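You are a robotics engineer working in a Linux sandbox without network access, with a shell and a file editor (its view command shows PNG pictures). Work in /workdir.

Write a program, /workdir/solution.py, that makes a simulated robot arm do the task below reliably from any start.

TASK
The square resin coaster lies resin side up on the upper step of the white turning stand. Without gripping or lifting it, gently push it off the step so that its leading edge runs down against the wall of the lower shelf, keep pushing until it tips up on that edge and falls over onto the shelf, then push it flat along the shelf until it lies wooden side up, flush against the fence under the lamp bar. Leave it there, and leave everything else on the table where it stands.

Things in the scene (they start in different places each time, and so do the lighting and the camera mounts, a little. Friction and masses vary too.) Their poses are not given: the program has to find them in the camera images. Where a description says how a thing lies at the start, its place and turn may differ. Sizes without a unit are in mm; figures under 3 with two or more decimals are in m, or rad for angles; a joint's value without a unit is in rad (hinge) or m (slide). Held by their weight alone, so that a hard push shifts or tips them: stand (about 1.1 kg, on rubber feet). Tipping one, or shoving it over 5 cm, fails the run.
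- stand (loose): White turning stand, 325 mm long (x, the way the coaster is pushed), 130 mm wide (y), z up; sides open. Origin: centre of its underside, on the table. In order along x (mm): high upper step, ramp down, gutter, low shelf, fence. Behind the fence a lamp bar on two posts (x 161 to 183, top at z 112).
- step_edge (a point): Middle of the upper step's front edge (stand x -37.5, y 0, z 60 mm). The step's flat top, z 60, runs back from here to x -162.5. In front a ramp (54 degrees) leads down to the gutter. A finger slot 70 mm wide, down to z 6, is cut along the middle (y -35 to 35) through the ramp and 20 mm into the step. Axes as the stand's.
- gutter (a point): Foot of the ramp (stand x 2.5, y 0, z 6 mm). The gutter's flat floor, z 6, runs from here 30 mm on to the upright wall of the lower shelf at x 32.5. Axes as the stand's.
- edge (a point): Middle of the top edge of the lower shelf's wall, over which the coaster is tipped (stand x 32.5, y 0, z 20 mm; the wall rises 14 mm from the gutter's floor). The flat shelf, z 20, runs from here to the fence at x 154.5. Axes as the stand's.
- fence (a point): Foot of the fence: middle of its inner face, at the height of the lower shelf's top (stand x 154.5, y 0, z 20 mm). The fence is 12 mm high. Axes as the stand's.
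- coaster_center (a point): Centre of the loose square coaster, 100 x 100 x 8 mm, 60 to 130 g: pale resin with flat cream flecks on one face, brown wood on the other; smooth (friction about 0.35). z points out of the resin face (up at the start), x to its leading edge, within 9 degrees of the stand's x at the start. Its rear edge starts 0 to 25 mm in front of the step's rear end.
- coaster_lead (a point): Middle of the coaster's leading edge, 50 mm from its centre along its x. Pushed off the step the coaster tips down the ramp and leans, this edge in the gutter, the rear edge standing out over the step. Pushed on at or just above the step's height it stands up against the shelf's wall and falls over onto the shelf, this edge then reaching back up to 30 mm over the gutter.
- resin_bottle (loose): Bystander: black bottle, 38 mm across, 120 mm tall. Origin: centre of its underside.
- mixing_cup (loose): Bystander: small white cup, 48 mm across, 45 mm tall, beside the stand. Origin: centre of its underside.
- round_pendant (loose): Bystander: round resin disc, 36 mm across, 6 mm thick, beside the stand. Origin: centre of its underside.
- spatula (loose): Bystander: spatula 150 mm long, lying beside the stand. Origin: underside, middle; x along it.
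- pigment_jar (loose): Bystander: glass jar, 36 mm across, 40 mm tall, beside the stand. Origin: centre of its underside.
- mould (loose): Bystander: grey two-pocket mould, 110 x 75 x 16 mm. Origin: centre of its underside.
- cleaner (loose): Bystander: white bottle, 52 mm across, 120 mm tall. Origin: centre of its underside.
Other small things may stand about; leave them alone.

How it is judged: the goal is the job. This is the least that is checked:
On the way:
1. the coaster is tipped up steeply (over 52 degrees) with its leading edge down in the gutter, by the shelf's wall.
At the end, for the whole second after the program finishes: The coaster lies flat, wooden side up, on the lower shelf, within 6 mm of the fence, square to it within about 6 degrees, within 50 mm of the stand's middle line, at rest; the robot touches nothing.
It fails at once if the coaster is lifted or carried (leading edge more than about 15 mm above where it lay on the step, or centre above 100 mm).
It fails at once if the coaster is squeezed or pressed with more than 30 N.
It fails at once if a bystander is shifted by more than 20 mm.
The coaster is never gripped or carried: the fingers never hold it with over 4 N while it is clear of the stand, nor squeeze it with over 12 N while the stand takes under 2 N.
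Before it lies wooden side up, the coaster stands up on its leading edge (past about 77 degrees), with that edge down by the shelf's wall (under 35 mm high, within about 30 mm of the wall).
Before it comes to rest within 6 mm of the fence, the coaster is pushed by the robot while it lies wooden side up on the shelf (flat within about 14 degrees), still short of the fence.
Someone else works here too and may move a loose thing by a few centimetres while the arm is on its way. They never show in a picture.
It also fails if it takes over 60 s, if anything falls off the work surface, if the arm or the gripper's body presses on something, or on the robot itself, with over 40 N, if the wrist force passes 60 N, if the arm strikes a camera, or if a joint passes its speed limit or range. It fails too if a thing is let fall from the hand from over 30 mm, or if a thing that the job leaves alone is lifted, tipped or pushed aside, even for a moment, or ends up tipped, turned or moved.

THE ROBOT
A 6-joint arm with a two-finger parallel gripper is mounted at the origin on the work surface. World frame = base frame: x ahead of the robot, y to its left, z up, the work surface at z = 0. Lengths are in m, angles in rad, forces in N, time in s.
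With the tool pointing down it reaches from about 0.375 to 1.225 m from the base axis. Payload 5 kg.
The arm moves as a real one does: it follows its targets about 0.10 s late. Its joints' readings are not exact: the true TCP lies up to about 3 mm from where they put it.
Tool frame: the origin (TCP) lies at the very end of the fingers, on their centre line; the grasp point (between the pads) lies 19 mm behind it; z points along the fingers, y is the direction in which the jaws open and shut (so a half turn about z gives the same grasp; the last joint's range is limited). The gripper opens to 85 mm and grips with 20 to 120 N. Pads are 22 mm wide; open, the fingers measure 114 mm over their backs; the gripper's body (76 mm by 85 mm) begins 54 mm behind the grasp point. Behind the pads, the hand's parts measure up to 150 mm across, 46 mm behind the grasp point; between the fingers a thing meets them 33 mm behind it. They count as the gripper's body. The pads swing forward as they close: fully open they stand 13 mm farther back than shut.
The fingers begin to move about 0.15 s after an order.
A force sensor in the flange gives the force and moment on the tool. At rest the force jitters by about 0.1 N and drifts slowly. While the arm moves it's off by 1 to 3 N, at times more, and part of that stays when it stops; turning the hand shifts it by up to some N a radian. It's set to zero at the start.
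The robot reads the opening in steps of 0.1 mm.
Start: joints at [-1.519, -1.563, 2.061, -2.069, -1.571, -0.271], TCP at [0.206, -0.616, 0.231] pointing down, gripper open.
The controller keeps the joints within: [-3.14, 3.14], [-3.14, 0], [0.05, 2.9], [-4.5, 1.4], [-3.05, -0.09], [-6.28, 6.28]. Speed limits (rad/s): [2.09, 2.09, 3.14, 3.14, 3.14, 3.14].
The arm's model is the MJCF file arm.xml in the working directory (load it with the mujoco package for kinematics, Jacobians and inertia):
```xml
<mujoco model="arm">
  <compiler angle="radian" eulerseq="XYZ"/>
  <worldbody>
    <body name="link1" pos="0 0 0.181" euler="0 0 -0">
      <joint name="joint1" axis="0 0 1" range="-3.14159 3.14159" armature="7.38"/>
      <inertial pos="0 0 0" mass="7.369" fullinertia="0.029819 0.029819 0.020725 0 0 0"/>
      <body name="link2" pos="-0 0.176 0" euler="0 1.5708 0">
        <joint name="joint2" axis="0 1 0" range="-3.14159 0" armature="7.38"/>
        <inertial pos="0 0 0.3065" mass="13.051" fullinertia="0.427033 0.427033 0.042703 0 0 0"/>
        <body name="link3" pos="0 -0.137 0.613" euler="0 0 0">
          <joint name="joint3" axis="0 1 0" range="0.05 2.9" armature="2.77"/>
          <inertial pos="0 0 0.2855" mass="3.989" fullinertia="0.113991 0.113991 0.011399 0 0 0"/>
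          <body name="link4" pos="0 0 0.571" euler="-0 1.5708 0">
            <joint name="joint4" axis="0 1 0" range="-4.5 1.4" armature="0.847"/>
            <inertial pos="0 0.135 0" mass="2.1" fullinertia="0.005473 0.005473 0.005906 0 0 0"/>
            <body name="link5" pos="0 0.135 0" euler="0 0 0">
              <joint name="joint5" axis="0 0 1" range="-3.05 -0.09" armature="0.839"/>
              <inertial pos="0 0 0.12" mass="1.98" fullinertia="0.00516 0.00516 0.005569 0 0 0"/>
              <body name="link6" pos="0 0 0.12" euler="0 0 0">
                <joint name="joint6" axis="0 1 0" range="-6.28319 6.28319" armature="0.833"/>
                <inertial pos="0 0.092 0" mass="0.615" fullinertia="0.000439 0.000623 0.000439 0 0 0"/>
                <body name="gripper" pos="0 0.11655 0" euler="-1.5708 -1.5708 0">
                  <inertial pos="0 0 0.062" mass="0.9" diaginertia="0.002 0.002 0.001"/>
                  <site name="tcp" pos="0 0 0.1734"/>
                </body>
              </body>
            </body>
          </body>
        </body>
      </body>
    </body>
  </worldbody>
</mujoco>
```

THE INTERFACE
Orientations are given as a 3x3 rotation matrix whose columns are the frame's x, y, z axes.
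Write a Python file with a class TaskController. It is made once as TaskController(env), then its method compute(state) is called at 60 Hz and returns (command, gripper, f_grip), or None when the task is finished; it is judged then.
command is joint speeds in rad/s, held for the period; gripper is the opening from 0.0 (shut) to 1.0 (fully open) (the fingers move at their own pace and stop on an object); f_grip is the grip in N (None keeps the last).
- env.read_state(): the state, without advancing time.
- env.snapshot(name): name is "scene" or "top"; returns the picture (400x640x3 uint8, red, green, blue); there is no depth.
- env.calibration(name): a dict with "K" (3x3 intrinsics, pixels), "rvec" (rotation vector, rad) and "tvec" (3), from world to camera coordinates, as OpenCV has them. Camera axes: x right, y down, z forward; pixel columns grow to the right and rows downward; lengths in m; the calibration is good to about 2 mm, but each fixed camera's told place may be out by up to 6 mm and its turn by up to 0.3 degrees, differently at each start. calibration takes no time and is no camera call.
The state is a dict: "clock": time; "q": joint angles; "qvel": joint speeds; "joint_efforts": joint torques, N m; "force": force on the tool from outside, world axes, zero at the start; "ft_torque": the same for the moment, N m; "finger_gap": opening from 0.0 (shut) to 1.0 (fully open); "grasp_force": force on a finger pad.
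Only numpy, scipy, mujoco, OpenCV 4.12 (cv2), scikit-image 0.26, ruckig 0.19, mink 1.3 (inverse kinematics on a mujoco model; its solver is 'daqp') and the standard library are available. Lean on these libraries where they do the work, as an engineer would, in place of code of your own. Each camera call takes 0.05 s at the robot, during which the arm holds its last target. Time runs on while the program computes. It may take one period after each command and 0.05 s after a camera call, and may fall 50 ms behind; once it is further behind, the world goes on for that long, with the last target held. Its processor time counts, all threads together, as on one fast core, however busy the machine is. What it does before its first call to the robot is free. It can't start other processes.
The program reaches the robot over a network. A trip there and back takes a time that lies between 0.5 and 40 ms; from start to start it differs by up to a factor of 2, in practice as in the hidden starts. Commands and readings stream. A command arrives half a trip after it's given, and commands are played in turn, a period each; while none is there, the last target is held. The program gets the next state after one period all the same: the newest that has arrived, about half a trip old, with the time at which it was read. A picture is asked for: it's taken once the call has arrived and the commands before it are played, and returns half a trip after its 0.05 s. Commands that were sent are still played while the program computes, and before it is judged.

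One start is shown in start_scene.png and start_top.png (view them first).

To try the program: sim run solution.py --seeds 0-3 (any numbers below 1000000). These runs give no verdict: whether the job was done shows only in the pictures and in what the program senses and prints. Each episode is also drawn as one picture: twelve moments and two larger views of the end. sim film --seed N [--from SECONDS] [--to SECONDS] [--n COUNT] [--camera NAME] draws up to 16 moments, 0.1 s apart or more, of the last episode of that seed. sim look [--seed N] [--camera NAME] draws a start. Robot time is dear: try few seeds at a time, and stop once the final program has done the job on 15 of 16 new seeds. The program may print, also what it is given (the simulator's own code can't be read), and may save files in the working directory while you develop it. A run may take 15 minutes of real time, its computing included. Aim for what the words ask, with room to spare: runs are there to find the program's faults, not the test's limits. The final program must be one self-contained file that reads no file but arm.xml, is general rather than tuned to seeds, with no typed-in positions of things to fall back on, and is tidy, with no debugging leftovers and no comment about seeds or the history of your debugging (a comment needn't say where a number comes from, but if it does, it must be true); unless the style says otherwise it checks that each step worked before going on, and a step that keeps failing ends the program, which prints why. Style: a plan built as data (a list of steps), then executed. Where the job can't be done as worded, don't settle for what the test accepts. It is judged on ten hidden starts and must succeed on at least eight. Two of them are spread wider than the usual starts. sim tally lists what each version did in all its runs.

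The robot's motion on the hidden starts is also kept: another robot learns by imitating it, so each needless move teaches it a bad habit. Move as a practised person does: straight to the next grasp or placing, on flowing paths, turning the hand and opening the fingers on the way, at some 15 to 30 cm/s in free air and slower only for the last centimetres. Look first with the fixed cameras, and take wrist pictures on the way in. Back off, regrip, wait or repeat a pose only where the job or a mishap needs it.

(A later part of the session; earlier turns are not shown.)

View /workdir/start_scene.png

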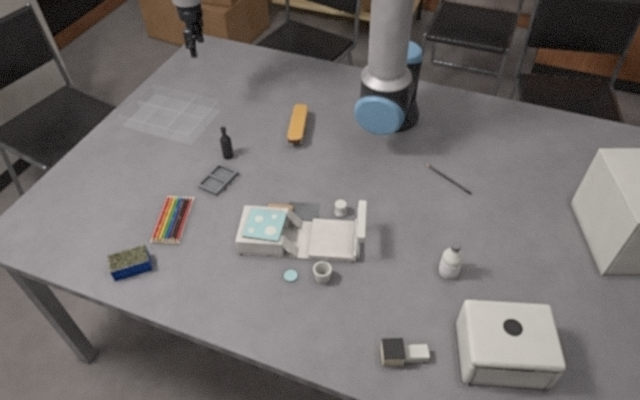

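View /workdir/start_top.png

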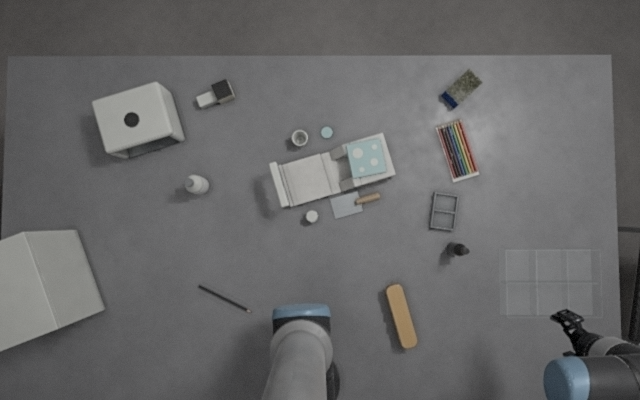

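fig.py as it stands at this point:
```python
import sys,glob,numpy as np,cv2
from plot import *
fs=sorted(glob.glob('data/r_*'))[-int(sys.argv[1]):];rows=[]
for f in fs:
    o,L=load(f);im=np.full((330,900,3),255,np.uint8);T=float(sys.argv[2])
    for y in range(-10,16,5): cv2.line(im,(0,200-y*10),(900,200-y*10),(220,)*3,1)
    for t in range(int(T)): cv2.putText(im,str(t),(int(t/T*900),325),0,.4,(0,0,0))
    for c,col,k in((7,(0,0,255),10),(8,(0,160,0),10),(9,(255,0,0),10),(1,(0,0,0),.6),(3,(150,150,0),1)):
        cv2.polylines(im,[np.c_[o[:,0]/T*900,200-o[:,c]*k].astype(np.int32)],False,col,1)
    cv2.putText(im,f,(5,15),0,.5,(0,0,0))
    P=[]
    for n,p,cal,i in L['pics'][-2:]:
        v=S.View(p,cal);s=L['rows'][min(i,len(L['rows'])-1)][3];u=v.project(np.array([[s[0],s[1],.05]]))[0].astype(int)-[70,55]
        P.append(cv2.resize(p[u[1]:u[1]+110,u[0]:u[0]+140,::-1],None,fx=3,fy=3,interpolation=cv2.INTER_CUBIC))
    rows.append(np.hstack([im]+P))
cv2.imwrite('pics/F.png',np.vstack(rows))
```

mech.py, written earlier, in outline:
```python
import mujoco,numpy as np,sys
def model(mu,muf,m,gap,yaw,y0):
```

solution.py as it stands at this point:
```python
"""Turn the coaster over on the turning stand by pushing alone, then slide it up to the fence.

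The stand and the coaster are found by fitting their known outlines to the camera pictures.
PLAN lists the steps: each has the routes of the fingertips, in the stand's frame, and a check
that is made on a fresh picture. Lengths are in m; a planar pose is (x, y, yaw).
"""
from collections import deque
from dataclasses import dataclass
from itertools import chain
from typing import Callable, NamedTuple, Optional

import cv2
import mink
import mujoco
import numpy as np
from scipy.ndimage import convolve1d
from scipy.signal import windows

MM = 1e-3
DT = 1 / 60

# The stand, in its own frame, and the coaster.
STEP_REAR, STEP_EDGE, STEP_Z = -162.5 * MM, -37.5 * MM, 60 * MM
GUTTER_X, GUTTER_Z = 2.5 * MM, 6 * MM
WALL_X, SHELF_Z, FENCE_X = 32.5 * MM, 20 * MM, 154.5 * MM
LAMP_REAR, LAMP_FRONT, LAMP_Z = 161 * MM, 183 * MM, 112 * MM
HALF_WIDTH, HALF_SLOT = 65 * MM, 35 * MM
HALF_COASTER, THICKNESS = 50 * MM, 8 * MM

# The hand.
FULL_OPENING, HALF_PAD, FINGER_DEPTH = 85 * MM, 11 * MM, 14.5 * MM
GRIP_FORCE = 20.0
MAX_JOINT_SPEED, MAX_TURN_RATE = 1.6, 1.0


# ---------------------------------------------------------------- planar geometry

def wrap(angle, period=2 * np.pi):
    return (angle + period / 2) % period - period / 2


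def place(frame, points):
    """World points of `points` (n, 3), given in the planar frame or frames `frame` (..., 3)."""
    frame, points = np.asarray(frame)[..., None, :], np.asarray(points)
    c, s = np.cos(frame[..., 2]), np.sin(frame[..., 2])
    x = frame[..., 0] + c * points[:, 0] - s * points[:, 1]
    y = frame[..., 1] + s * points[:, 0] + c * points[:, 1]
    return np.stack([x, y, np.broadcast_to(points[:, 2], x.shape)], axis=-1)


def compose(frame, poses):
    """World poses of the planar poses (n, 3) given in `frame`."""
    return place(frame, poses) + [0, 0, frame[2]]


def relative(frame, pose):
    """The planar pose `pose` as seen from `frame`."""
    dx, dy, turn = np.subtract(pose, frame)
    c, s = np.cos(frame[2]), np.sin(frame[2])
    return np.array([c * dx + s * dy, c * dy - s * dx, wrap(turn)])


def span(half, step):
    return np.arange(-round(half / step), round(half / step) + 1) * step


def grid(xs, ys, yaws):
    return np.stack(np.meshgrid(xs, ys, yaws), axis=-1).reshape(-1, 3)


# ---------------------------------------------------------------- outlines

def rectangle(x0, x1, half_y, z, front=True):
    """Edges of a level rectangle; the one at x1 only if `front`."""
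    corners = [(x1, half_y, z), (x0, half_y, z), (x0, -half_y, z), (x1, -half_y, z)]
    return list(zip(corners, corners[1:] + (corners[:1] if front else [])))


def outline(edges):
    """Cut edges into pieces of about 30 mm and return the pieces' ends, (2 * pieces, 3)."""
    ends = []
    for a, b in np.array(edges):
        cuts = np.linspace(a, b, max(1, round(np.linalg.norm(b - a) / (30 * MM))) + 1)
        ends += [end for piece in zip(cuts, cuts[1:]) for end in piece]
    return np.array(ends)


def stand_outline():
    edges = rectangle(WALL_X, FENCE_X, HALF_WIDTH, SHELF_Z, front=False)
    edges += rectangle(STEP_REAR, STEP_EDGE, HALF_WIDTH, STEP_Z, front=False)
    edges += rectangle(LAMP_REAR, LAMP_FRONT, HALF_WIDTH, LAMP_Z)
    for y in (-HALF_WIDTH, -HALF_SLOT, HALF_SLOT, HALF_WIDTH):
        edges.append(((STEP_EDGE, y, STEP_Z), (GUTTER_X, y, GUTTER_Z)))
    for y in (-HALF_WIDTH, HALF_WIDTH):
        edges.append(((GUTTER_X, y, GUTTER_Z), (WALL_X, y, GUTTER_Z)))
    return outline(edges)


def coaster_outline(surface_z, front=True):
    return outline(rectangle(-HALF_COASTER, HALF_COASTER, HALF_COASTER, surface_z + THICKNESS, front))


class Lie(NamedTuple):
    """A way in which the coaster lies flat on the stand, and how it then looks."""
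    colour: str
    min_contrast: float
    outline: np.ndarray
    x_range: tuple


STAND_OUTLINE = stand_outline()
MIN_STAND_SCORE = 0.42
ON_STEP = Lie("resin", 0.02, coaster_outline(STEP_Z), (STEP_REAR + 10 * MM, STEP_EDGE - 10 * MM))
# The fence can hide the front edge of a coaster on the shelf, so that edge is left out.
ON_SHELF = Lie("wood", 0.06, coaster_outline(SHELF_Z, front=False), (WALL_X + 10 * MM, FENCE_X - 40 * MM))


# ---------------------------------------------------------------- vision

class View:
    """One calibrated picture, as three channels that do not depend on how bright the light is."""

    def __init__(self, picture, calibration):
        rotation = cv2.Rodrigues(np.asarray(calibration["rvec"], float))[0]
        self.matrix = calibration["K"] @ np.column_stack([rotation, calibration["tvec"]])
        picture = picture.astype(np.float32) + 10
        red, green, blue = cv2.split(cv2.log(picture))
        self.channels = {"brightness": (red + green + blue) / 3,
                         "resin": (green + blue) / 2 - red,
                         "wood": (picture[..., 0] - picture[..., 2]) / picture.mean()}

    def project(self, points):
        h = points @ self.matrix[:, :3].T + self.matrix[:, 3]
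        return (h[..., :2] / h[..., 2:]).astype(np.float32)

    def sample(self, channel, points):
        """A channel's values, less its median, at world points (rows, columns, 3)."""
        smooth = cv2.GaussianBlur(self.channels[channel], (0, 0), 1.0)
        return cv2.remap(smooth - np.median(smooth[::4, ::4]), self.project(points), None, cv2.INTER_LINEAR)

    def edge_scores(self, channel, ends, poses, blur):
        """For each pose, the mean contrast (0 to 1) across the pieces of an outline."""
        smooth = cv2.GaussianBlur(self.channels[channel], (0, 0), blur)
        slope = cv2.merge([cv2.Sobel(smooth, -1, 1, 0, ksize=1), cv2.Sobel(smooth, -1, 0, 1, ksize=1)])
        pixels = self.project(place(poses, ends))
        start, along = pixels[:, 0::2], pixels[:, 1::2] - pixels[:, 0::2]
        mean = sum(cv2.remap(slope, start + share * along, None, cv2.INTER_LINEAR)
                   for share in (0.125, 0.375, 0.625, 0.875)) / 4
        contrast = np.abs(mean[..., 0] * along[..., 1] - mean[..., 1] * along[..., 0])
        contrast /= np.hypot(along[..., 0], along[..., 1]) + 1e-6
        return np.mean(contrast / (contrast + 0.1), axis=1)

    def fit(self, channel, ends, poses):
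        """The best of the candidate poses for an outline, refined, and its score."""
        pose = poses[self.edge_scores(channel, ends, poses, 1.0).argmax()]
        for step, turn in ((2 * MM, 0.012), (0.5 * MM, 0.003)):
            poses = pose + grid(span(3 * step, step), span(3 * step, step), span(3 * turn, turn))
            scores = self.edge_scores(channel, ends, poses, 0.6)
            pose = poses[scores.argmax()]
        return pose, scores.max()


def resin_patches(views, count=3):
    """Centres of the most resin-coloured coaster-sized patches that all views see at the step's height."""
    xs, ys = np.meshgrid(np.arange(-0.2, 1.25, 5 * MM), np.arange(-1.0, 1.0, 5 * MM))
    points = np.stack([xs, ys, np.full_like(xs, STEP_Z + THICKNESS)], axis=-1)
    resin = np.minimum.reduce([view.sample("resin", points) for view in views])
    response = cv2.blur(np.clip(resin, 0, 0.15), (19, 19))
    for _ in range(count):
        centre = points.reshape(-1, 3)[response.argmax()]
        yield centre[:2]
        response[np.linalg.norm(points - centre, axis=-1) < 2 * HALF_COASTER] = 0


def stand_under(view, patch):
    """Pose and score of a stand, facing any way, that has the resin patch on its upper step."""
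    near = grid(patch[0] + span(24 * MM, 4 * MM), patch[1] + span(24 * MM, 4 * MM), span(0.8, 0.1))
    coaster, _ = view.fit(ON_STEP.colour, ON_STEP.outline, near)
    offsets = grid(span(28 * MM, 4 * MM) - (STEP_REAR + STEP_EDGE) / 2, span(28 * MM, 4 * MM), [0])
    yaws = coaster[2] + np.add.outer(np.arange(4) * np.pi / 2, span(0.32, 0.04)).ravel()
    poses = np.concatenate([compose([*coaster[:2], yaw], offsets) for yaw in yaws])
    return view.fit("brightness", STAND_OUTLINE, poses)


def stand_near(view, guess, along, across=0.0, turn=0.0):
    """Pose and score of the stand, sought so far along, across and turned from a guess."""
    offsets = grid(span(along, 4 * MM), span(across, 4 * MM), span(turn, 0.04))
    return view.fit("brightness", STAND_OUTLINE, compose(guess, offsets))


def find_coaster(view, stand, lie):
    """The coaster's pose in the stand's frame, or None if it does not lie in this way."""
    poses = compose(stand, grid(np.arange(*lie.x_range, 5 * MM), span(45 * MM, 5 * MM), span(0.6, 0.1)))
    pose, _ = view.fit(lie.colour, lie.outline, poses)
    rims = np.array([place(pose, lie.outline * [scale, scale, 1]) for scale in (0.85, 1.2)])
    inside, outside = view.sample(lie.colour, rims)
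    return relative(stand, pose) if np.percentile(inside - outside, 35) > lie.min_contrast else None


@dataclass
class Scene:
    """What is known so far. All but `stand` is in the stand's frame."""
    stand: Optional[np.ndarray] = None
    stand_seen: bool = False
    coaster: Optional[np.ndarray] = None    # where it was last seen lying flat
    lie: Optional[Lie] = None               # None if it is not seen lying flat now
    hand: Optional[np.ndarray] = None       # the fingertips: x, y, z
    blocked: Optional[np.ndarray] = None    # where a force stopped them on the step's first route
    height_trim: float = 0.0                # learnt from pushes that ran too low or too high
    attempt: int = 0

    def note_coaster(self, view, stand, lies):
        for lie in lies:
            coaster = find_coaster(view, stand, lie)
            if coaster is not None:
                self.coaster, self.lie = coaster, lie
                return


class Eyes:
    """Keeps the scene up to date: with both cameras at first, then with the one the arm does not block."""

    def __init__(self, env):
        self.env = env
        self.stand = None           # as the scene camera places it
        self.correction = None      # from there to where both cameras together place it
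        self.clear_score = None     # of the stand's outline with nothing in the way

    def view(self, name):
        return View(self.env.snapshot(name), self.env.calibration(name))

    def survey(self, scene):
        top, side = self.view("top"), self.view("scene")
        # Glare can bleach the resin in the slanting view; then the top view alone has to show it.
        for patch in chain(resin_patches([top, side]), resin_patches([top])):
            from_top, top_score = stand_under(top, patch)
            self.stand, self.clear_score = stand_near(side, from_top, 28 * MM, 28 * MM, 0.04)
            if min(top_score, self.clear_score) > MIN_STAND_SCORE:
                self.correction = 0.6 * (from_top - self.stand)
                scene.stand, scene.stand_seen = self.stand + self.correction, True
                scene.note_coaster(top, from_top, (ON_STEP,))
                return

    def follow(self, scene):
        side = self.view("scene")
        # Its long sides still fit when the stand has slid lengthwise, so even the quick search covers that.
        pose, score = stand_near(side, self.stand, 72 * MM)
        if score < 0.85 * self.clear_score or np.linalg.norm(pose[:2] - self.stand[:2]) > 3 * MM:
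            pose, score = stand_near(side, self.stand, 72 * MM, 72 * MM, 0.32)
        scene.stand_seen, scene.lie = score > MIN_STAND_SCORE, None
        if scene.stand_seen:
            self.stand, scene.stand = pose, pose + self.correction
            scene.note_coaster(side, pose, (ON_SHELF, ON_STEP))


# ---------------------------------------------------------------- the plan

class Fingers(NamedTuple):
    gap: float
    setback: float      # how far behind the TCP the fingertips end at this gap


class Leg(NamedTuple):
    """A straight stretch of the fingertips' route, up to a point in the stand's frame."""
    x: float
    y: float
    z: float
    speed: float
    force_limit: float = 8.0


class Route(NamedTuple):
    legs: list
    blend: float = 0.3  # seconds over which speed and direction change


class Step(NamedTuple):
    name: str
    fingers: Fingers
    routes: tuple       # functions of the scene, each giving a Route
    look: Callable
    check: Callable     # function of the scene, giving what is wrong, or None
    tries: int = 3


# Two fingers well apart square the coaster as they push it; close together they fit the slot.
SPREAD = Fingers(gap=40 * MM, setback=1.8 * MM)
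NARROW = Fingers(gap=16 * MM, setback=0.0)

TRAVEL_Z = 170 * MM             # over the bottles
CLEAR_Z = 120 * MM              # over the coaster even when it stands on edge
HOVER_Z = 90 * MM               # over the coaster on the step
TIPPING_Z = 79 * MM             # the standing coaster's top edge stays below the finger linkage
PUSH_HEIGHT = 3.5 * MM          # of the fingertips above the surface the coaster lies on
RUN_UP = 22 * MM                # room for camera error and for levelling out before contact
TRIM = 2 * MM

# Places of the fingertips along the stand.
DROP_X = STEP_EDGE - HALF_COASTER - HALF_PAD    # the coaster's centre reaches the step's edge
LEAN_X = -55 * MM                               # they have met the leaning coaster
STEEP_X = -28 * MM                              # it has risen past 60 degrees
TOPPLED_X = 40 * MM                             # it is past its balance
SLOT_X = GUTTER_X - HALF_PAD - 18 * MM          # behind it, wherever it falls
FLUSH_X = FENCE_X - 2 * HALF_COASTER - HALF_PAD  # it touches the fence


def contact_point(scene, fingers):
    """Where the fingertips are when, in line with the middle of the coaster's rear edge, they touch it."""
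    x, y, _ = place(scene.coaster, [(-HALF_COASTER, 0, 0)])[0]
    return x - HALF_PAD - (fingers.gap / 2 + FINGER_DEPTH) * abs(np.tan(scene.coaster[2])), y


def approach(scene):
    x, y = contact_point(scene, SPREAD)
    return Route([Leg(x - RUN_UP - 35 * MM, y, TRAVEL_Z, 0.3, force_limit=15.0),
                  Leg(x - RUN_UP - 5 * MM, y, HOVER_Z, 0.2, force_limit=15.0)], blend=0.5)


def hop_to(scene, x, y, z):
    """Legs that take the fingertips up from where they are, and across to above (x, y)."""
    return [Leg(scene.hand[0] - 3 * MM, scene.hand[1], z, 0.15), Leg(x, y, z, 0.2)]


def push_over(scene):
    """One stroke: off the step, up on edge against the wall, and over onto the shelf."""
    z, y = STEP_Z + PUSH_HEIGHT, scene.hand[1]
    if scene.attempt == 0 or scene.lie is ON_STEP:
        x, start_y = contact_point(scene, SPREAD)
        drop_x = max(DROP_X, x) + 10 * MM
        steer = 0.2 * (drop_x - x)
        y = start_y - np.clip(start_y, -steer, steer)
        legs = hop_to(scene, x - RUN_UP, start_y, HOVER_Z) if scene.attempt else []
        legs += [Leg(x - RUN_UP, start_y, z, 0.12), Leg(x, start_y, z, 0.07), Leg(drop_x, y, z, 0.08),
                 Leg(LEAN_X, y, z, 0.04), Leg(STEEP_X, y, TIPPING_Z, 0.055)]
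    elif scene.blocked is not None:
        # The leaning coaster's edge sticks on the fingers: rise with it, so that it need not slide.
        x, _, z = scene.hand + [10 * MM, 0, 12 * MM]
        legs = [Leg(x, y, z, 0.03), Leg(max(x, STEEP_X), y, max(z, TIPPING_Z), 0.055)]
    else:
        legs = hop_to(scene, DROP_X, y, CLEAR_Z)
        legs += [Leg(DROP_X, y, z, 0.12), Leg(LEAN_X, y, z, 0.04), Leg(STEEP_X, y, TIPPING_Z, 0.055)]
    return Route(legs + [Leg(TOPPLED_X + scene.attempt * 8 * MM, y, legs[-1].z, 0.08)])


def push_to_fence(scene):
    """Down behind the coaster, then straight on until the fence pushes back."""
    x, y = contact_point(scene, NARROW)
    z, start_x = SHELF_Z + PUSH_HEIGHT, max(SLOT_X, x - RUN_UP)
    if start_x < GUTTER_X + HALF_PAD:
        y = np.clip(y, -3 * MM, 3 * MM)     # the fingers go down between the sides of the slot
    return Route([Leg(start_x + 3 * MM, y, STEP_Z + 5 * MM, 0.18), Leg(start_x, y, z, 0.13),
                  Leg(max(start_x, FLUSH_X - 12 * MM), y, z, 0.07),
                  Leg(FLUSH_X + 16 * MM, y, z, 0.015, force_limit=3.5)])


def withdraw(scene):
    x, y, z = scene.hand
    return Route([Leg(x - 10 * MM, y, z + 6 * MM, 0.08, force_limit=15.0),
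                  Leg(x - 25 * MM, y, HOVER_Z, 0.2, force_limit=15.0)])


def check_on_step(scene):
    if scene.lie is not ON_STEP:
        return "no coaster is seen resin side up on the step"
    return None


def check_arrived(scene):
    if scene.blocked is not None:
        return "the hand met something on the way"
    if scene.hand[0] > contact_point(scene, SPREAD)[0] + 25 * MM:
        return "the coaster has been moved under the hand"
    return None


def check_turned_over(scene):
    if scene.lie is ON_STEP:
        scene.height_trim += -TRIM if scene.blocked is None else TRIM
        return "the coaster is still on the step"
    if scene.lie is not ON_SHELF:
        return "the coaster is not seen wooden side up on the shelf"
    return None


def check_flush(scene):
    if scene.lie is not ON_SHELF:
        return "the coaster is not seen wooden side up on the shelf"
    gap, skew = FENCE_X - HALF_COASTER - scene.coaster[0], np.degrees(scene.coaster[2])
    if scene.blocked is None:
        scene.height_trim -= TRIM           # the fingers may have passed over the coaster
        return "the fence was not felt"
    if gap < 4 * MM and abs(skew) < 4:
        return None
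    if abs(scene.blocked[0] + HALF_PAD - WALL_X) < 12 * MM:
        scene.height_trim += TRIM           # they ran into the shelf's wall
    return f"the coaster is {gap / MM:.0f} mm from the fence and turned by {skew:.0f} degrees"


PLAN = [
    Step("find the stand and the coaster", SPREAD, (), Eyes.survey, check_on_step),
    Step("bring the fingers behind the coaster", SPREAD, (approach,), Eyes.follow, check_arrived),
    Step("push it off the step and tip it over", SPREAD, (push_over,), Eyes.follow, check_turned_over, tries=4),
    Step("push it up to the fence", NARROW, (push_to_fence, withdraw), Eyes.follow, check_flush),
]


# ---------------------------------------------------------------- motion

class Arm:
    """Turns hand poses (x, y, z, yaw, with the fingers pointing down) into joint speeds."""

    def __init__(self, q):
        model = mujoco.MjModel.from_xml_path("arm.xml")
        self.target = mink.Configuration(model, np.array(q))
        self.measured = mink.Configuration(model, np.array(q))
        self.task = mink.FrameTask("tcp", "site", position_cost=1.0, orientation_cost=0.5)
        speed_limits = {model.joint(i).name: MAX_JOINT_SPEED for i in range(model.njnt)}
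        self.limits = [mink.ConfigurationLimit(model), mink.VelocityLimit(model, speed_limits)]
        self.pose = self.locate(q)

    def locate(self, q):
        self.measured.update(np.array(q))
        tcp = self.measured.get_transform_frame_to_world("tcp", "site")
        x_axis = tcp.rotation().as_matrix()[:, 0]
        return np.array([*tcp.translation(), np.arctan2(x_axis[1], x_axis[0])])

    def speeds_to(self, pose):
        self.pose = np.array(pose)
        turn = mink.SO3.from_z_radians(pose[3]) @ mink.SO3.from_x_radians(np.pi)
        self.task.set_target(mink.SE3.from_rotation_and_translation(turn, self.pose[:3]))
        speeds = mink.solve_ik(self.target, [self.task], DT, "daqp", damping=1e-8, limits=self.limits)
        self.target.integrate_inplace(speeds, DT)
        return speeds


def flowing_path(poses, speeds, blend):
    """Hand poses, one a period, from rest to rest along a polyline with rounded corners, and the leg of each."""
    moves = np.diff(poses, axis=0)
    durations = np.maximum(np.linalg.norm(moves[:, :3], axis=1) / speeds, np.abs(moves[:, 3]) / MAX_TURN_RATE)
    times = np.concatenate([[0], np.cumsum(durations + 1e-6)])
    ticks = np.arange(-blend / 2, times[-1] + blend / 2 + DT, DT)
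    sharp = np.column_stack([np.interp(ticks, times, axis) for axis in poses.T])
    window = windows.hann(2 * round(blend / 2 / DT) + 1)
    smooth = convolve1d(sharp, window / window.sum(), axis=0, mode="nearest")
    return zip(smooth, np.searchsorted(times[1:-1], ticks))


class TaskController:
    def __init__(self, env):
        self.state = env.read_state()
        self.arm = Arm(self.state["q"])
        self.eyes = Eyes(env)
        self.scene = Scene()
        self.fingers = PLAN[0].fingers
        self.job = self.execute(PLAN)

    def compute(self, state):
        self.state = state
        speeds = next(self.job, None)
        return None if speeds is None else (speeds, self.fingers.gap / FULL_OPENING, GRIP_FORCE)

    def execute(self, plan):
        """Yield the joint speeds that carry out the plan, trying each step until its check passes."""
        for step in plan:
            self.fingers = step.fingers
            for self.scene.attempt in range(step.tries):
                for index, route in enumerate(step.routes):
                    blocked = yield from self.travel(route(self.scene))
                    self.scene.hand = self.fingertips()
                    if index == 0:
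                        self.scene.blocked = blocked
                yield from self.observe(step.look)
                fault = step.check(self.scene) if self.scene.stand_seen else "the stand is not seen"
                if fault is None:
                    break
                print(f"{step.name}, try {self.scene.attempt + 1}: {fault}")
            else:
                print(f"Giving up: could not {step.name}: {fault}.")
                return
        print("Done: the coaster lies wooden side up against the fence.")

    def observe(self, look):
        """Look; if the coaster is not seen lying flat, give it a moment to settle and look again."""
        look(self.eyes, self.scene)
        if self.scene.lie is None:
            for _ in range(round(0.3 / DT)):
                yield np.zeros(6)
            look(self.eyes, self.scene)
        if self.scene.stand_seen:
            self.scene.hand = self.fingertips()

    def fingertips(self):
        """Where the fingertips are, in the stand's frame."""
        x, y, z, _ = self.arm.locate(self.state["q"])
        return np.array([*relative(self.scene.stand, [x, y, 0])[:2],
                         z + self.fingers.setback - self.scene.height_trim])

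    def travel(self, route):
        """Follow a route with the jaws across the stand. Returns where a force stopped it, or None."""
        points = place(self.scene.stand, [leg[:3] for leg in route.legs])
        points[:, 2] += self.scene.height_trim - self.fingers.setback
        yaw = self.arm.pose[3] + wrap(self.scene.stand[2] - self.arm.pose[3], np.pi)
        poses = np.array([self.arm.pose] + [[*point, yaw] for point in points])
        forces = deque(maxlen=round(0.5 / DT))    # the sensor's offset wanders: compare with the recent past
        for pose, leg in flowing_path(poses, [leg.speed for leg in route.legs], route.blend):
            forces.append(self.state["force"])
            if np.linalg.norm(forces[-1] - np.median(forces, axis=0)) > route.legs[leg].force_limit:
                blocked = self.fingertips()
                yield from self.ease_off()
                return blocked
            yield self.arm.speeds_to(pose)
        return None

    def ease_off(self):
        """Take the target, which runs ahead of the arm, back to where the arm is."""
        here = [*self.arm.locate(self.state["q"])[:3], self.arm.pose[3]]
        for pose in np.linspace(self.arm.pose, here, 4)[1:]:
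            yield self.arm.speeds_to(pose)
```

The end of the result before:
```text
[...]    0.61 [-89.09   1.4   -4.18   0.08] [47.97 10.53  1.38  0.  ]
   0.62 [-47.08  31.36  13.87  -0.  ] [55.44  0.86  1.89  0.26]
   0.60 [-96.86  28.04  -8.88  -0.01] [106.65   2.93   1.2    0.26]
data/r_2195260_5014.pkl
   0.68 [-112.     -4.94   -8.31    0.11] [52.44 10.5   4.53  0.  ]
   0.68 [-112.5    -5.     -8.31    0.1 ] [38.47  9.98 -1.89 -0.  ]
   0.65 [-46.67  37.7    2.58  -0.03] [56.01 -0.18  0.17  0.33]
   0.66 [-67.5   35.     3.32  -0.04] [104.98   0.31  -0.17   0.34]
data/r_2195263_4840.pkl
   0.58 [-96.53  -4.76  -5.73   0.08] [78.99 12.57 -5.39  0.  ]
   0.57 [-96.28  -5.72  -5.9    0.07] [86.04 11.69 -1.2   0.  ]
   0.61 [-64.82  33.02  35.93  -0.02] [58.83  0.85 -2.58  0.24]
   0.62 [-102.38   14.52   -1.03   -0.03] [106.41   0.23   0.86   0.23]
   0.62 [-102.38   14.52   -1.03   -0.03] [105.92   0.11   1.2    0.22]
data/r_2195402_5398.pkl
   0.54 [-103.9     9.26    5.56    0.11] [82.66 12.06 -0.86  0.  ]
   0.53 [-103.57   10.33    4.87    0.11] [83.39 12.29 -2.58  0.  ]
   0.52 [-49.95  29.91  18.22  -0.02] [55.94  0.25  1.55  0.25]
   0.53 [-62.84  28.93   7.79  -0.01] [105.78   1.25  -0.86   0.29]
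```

```bash
cd /workdir; cat solution.py hook.py > dev.py; sim run dev.py --seeds 118,119,128 | grep -v drawn
inj(){ cat solution.py > inj.py; cat >> inj.py <<E

_sv = Eyes.survey
def _s2(self, scene):
    _sv(self, scene)
    $2
PLAN[0] = PLAN[0]._replace(look=_s2)
$3
E
cat hook.py >> inj.py; echo "== $2 $3"; sim run inj.py --seeds $1 | grep -v drawn; }
inj 107 "scene.height_trim=-0.0045"
inj 103 "scene.height_trim=0.0052"
inj 111 "self.stand=compose(self.stand,[(.04,.02,.1)])[0]; scene.stand=self.stand+self.correction"
inj 0 "pass" "_po=push_over
def _p2(sc):
    r=_po(sc)
    return r if sc.attempt else Route([l._replace(force_limit=2.6) if l.x==LEAN_X else l for l in r.legs])
PLAN[2]=PLAN[2]._replace(routes=(_p2,))"
python fig.py 7 22
```

View /workdir/pics/F.png

```text
seed 118: ran (12.01 s, 0.22 s of it while the program computed)
  peaks (forces smoothed over 0.04 s; joint_speed as a share of its limit): {'wrist_N': 3.63, 'joint_speed': 0.26}
  printed:
      t 0.0 stand [584.6 -14.6  80. ] resin [-99.4 -15.8  11.6] blocked None
      t 3.1 stand [-0.5 -0.1  0.2] resin [-98.4 -15.7   8.3] blocked None
      t 7.2 stand [ 0.1 -0.5  0.3] wood [58.1 -5.4 -3.2] blocked None
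      t 10.7 stand [ 0.7 -0.9  0. ] wood [103.9  -4.3   1.5] blocked [43.2 -2.6 23.5]
    Done: the coaster lies wooden side up against the fence.
    /workdir/data/r_2198461_1347.pkl
seed 119: ran (12.04 s, 0.23 s of it while the program computed)
  peaks (forces smoothed over 0.04 s; joint_speed as a share of its limit): {'wrist_N': 4.03, 'joint_speed': 0.29}
  printed:
      t 0.0 stand [555.5  69.8  77.6] resin [-93.4 -15.7 -10.9] blocked None
      t 3.2 stand [ 0.7 -0.9  0.2] resin [-93.8 -13.7  -8.9] blocked None
      t 7.3 stand [-1.7  0.7  0.2] wood [57.1 -0.6  0.5] blocked None
      t 10.7 stand [ 1.3  0.5 -0.7] wood [105.8   0.6   1.2] blocked [42.3 -1.  23.5]
    Done: the coaster lies wooden side up against the fence.
    /workdir/data/r_2198470_2690.pkl
seed 128: ran (11.48 s, 0.36 s of it while the program computed)
  peaks (forces smoothed over 0.04 s; joint_speed as a share of its limit): {'wrist_N': 3.17, 'joint_speed': 0.27}
  printed:
      t 0.0 stand [ 583.2 -116.6   76.9] resin [-88.5 -17.3   4.7] blocked None
      t 2.8 stand [-1.2  0.7 -0.7] resin [-85.  -19.9   4.5] blocked None
      t 6.9 stand [ 0.5 -1.9  0.9] wood [ 59.1 -10.1  -0.2] blocked None
      t 10.1 stand [ 1.   0.2 -0.3] wood [105.7  -8.9   2.6] blocked [40.  -3.  23.5]
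    Done: the coaster lies wooden side up against the fence.
    /workdir/data/r_2198458_5915.pkl
3 run
== scene.height_trim=-0.0045 
seed 107: ran (13.88 s, 0.4 s of it while the program computed)
  peaks (forces smoothed over 0.04 s; joint_speed as a share of its limit): {'wrist_N': 4.57, 'joint_speed': 0.23}
  printed:
      t 0.0 stand [615.4 -85.2  97.6] resin [-98.9 -13.8   9.9] blocked None
      t 3.1 stand [-0.1 -0.5 -0.2] resin [-97.2 -16.6  10.1] blocked None
      t 4.0 stand [3.5 0.1 0. ] resin [-96.7 -16.6   9.7] blocked [-166.5  -25.1   63.5]
    push it off the step and tip it over, try 1: the coaster is still on the step
      t 8.7 stand [ 1.  -0.1 -0.3] wood [ 57.4 -10.5   1.2] blocked None
      t 12.5 stand [ 1.5 -0.2  0. ] wood [105.5 -10.3   1.2] blocked [47.7 -3.1 23.6]
    Done: the coaster lies wooden side up against the fence.
    /workdir/data/r_2198710_7044.pkl
1 run
== scene.height_trim=0.0052 
seed 103: ran (24.4 s, 0.26 s of it while the program computed)
  peaks (forces smoothed over 0.04 s; joint_speed as a share of its limit): {'wrist_N': 4.03, 'joint_speed': 0.26}
  printed:
      t 0.0 stand [554.6  64.2 102.2] resin [-93.5 -14.8   3.8] blocked None
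      t 3.4 stand [-0.4  0.6 -0.3] resin [-91.3 -14.2   3.2] blocked None
      t 7.4 stand [-0.4  0.6  0.2] resin [-90.2 -16.    3.2] blocked None
    push it off the step and tip it over, try 1: the coaster is still on the step
      t 13.0 stand [ 0.5 -2.7  0.2] None [-90.2 -16.    3.2] blocked None
    push it off the step and tip it over, try 2: the coaster is not seen wooden side up on the shelf
      t 17.9 stand [-0.5  0.1  0. ] None [-90.2 -16.    3.2] blocked None
    push it off the step and tip it over, try 3: the coaster is not seen wooden side up on the shelf
      t 23.0 stand [-0.1 -0.5  0. ] None [-90.2 -16.    3.2] blocked None
    push it off the step and tip it over, try 4: the coaster is not seen wooden side up on the shelf
    Giving up: could not push it off the step and tip it over: the coaster is not seen wooden side up on the shelf.
    /workdir/data/r_2199111_4449.pkl
1 run
== self.stand=compose(self.stand,[(.04,.02,.1)])[0]; scene.stand=self.stand+self.correction 
seed 111: ran (12.65 s, 0.4 s of it while the program computed)
  peaks (forces smoothed over 0.04 s; joint_speed as a share of its limit): {'wrist_N': 3.55, 'joint_speed': 0.24}
  printed:
      t 0.0 stand [586.6 -63.9 100.6] resin [-90.2 -12.7  10.6] blocked None
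      t 3.1 stand [-41.3 -17.4  -5.3] resin [-90.2 -12.2   9.1] blocked None
      t 7.5 stand [-1.1 -0.9  0.3] wood [61.  -5.4 -6.1] blocked None
      t 11.3 stand [ 0.1  1.  -0.2] wood [106.5  -5.4   0.2] blocked [47.9 -0.1 23.5]
    Done: the coaster lies wooden side up against the fence.
    /workdir/data/r_2199331_5455.pkl
1 run
== pass _po=push_over
def _p2(sc):
    r=_po(sc)
    return r if sc.attempt else Route([l._replace(force_limit=2.6) if l.x==LEAN_X else l for l in r.legs])
PLAN[2]=PLAN[2]._replace(routes=(_p2,))
seed 0: ran (12.62 s, 0.22 s of it while the program computed)
  peaks (forces smoothed over 0.04 s; joint_speed as a share of its limit): {'wrist_N': 4.45, 'joint_speed': 0.29}
  printed:
      t 0.0 stand [589.7 -87.2  73. ] resin [-94.7   6.9   4.2] blocked None
      t 2.8 stand [ 0.6 -0.3  0. ] resin [-94.3   7.4   4.2] blocked None
      t 5.6 stand [-1.1 -1.4  0.3] None [-94.3   7.4   4.2] blocked [-62.7  -0.   63.5]
    push it off the step and tip it over, try 1: the coaster is not seen wooden side up on the shelf
      t 7.9 stand [ 0.7  1.2 -0.5] wood [57.4  0.5 -1. ] blocked None
      t 11.3 stand [0.3 0.6 0. ] wood [103.3  -0.8   1. ] blocked [41.1  1.3 23.5]
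    Done: the coaster lies wooden side up against the fence.
    /workdir/data/r_2199545_5782.pkl
1 run
```

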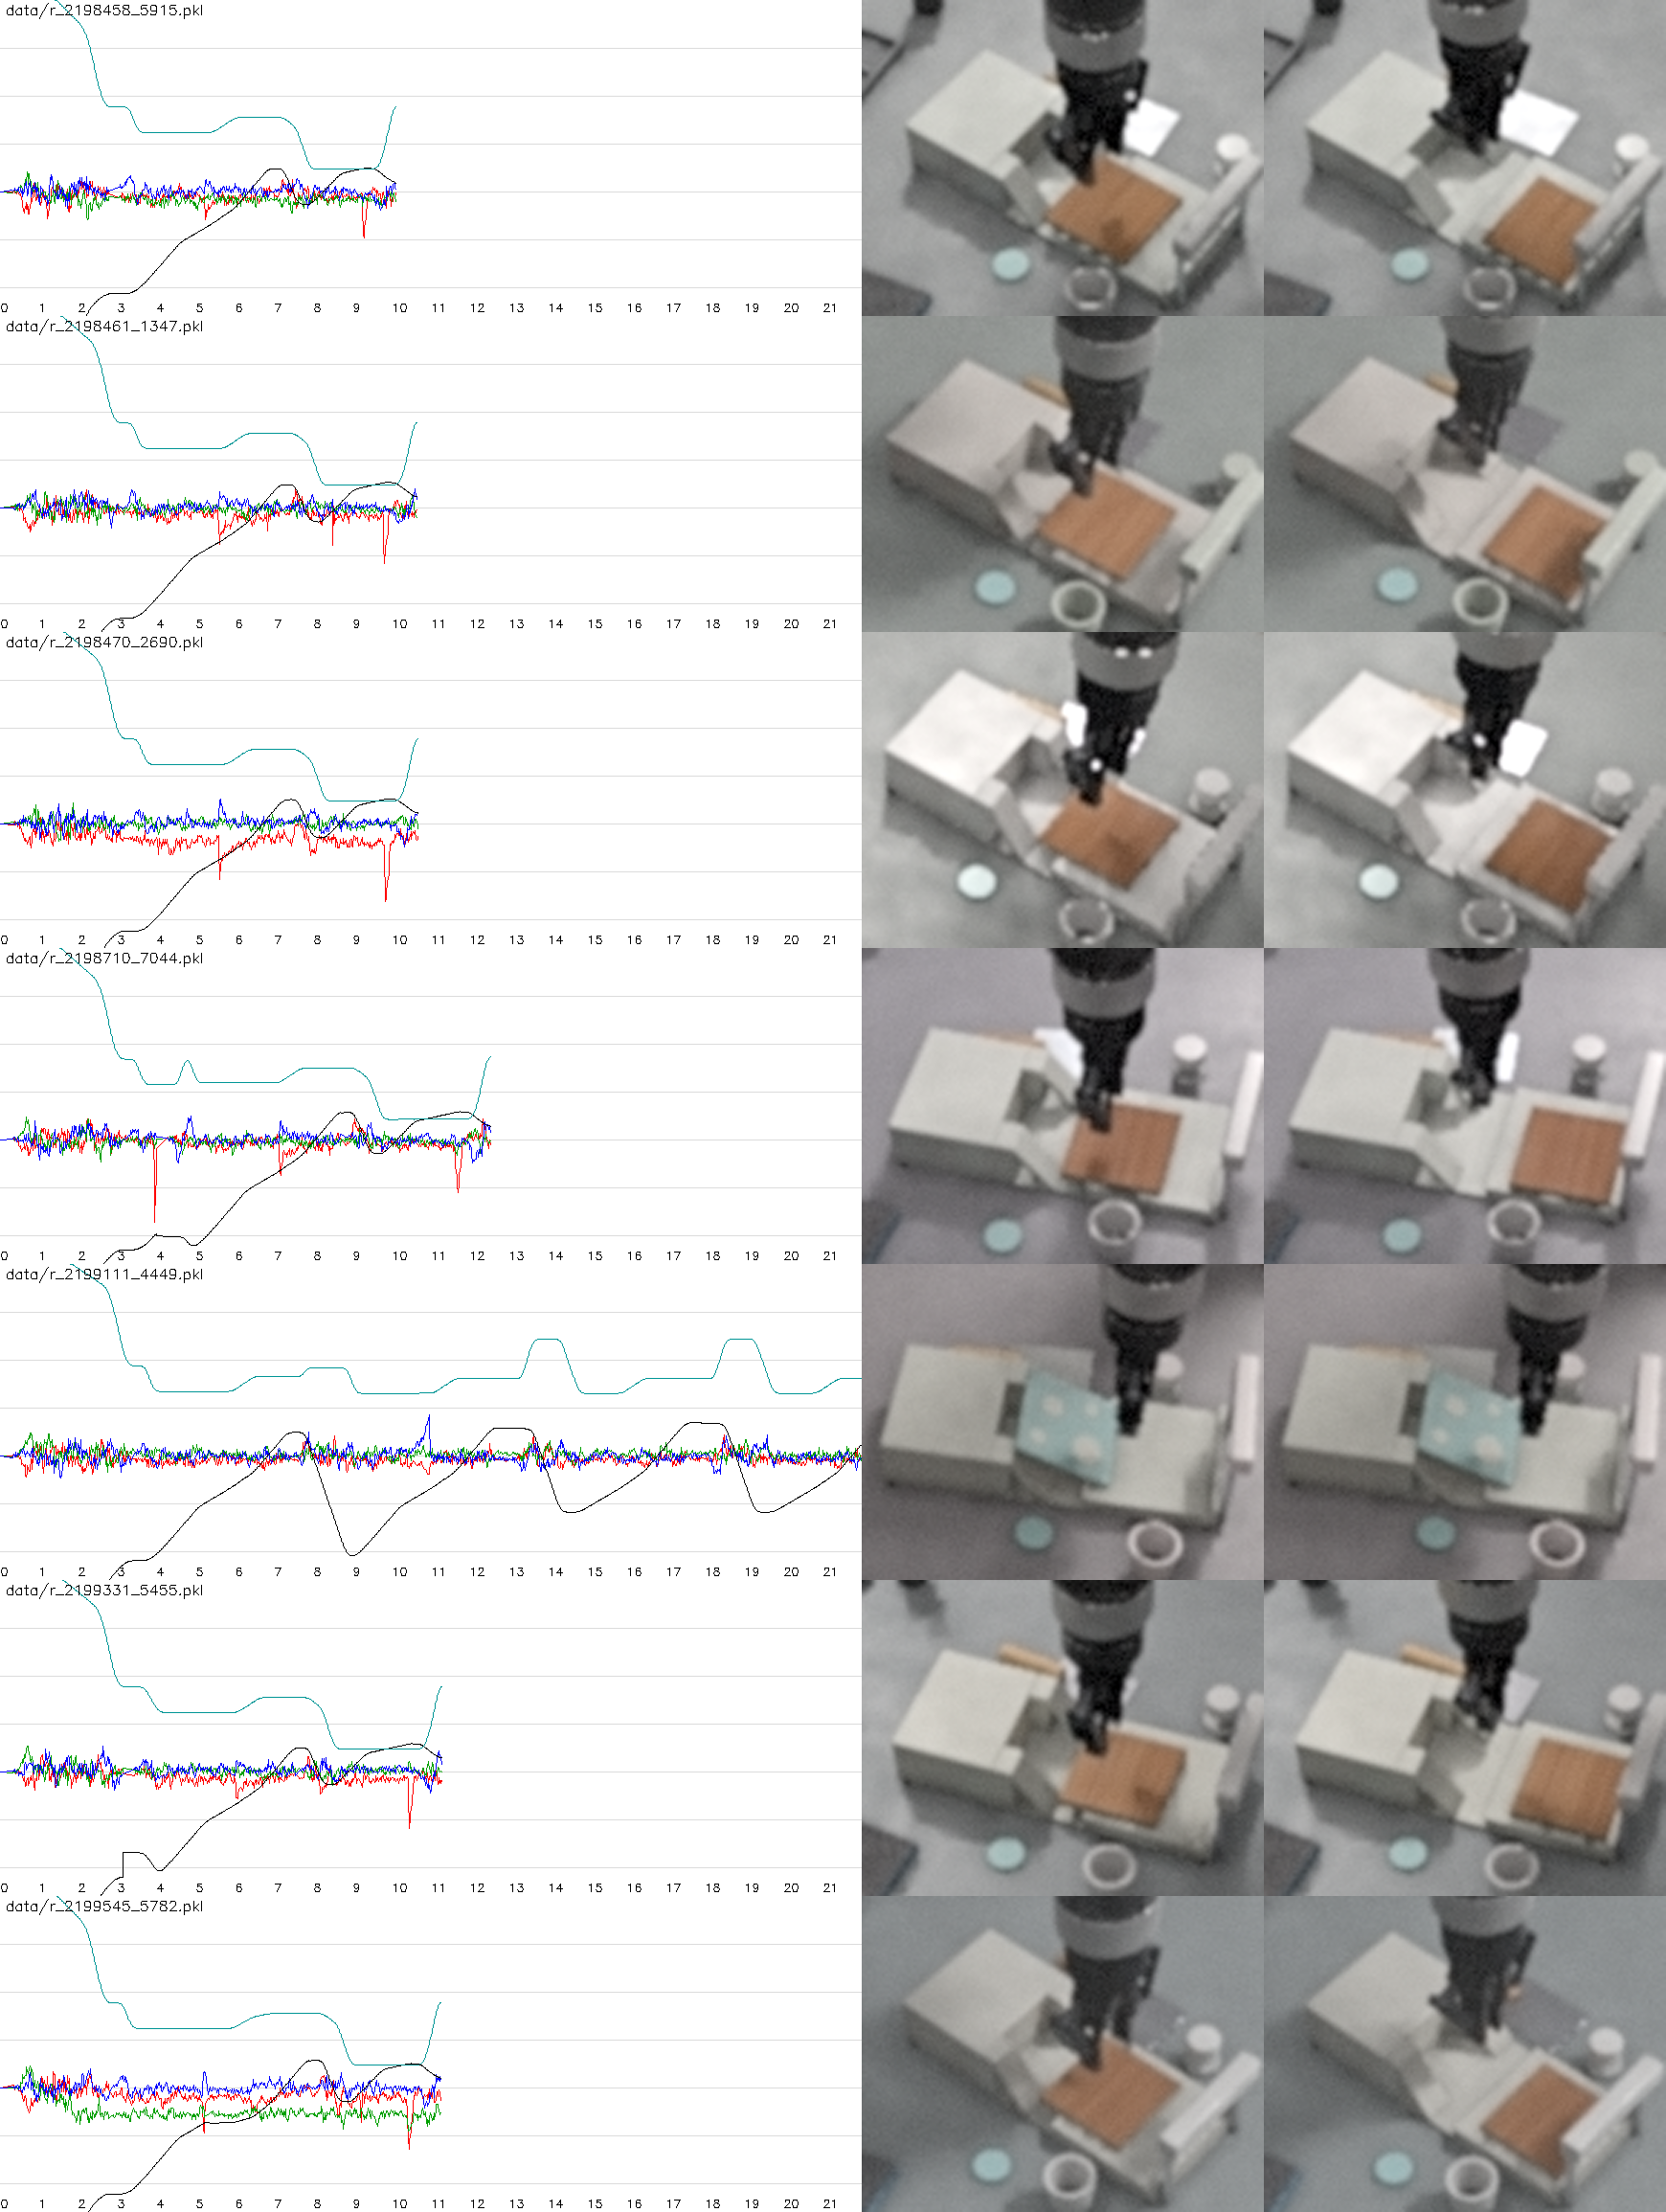

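```bash
cd /workdir; python - <<'E'
s=open('solution.py').read()
def rep(a,b):
    global s
    assert s.count(a)==1,a
    s=s.replace(a,b)
rep("PUSH_HEIGHT = 3.5 * MM          # of the fingertips above the surface the coaster lies on",
    "PUSH_HEIGHT = 2.5 * MM          # low on the coaster's edge, so that the edge cannot catch under the tips")
rep('''        drop_x = max(DROP_X, x) + 10 * MM
        steer = 0.2 * (drop_x - x)
''','''        drop_x = max(DROP_X, x)
        steer = 0.25 * (drop_x - x)     # towards the middle line, no more sharply than friction can follow
''')
rep('''        legs = hop_to(scene, DROP_X, y, CLEAR_Z)
        legs += [Leg(DROP_X, y, z, 0.12), Leg(LEAN_X, y, z, 0.04), Leg(STEEP_X, y, TIPPING_Z, 0.055)]
''','''        # Its leading edge may have landed on the shelf: nudge it back into the gutter and start behind it again.
        ahead_x, low_z = WALL_X + 55 * MM, SHELF_Z + PUSH_HEIGHT
        legs = hop_to(scene, ahead_x, y, HOVER_Z)
        legs += [Leg(ahead_x, y, low_z, 0.12), Leg(WALL_X + 3 * MM, y, low_z, 0.04),
                 Leg(WALL_X + 8 * MM, y, HOVER_Z + 10 * MM, 0.15), Leg(DROP_X, y, HOVER_Z + 10 * MM, 0.2),
                 Leg(DROP_X, y, z, 0.12), Leg(LEAN_X, y, z, 0.04), Leg(STEEP_X, y, TIPPING_Z, 0.055)]
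''')
s=s.replace("HOVER_Z + 10 * MM","CLEAR_Z")
rep("CLEAR_Z = 120 * MM              # over the coaster even when it stands on edge","CLEAR_Z = 105 * MM              # over the leaning coaster")
rep('''            if np.linalg.norm(forces[-1] - np.median(forces, axis=0)) > route.legs[leg].force_limit:
''','''            push = np.mean(list(forces)[-2:], axis=0) - np.median(forces, axis=0)
            if np.linalg.norm(push) > route.legs[leg].force_limit:
''')
open('solution.py','w').write(s)
E
cat > m2.py <<'E'
from mech import *
for mu in(.22,.35,.5):
  for muf in(.35,.7):
    for dx in(-9,9):
      p=[(-175,62.5,0),(-98.5,62.5,0,80),(-55,62.5,0,40),(-28,79,0,55),(40,79,0,80)]
      print(mu,muf,dx,run(p,mu,muf,gap=.04,dx=dx))
E
python m2.py
inj(){ cat solution.py > inj.py; cat >> inj.py <<E

_sv = Eyes.survey
def _s2(self, scene):
    _sv(self, scene)
    $2
PLAN[0] = PLAN[0]._replace(look=_s2)
$3
E
cat hook.py >> inj.py; echo "== $2"; sim run inj.py --seeds $1 | grep -v drawn; }
inj 103 "scene.height_trim=0.0042" "def _c(sc):
    sc.height_trim=0
    return check_turned_over(sc)
PLAN[2]=PLAN[2]._replace(check=_c)"
inj 103 "scene.height_trim=0.0028"
python fig.py 2 22
```

View /workdir/pics/F.png

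```text
0.22 0.35 -9 th 180 lead [ 6.  5. 24.] yaw 0.0 F 0.9 {60: (29, 8, -35), 80: (29, 7, -4), 110: (24, 7, 30)}
0.22 0.35 9 th 180 lead [ 5.  1. 24.] yaw 0.0 F 1.0 {60: (29, 8, -35), 80: (29, 7, -4), 110: (24, 7, 30)}
0.22 0.7 -9 th 180 lead [ 6.  4. 24.] yaw -0.3 F 6.4 {60: (29, 8, -35), 80: (29, 7, -4), 110: (24, 7, 30)}
0.22 0.7 9 th 180 lead [ 5.  1. 24.] yaw 0.0 F 5.7 {60: (29, 8, -35), 80: (29, 7, -4), 110: (24, 7, 30)}
0.35 0.35 -9 th 180 lead [ 7.  0. 24.] yaw -0.0 F 0.9 {60: (29, 8, -35), 80: (29, 7, -4), 110: (24, 7, 30)}
0.35 0.35 9 th 180 lead [ 7.  1. 24.] yaw -0.6 F 1.0 {60: (29, 8, -35), 80: (29, 7, -4), 110: (24, 7, 31)}
0.35 0.7 -9 th 180 lead [ 6.  2. 24.] yaw -0.0 F 4.7 {60: (29, 8, -35), 80: (29, 7, -4), 110: (24, 7, 30)}
0.35 0.7 9 th 180 lead [ 6.  1. 24.] yaw 0.0 F 6.5 {60: (29, 8, -35), 80: (29, 7, -4), 110: (24, 7, 31)}
0.5 0.35 -9 th 180 lead [ 9.  2. 24.] yaw -0.0 F 0.6 {60: (7, 8, -57), 80: (8, 7, -24), 110: (8, 7, 11)}
0.5 0.35 9 th 180 lead [ 9.  2. 24.] yaw -0.0 F 0.6 {60: (7, 8, -58), 80: (7, 7, -25), 110: (7, 7, 10)}
0.5 0.7 -9 th 180 lead [ 7.  1. 24.] yaw -0.0 F 0.8 {60: (24, 8, -40), 80: (25, 7, -7), 110: (24, 7, 27)}
0.5 0.7 9 th 180 lead [ 8.  1. 24.] yaw -0.3 F 1.9 {60: (29, 8, -35), 80: (29, 7, -4), 110: (24, 7, 32)}
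== scene.height_trim=0.0042
seed 103: stopped at 9.11 s: the force at the wrist passed 60 N (9.11 s, 0.2 s of it while the program computed)
  peaks (forces smoothed over 0.04 s; joint_speed as a share of its limit): {'wrist_N': 63.9, 'joint_speed': 0.26}
  printed:
      t 0.0 stand [554.6  64.2 102.2] resin [-93.5 -14.8   3.8] blocked None
      t 3.4 stand [-0.4  0.6 -0.3] resin [-91.3 -14.2   3.2] blocked None
      t 7.9 stand [ 0.3 -1.1  0.5] None [-91.3 -14.2   3.2] blocked None
    push it off the step and tip it over, try 1: the coaster is not seen wooden side up on the shelf
1 run
== scene.height_trim=0.0028
seed 103: ran (19.4 s, 0.2 s of it while the program computed)
  peaks (forces smoothed over 0.04 s; joint_speed as a share of its limit): {'wrist_N': 5.08, 'joint_speed': 0.26}
  printed:
      t 0.0 stand [554.6  64.2 102.2] resin [-93.5 -14.8   3.8] blocked None
      t 3.4 stand [-0.4  0.6 -0.3] resin [-91.3 -14.2   3.2] blocked None
      t 7.9 stand [-0.8 -1.4  0.5] None [-91.3 -14.2   3.2] blocked None
    push it off the step and tip it over, try 1: the coaster is not seen wooden side up on the shelf
      t 14.7 stand [ 0.6  0.4 -0.3] wood [57.4 -0.5 -0.9] blocked None
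      t 18.0 stand [ 1.5 -0.3  0.3] wood [104.7  -1.5  -0.2] blocked [40.7  0.1 22.6]
    Done: the coaster lies wooden side up against the fence.
    /workdir/data/r_2200560_4449.pkl
1 run
```

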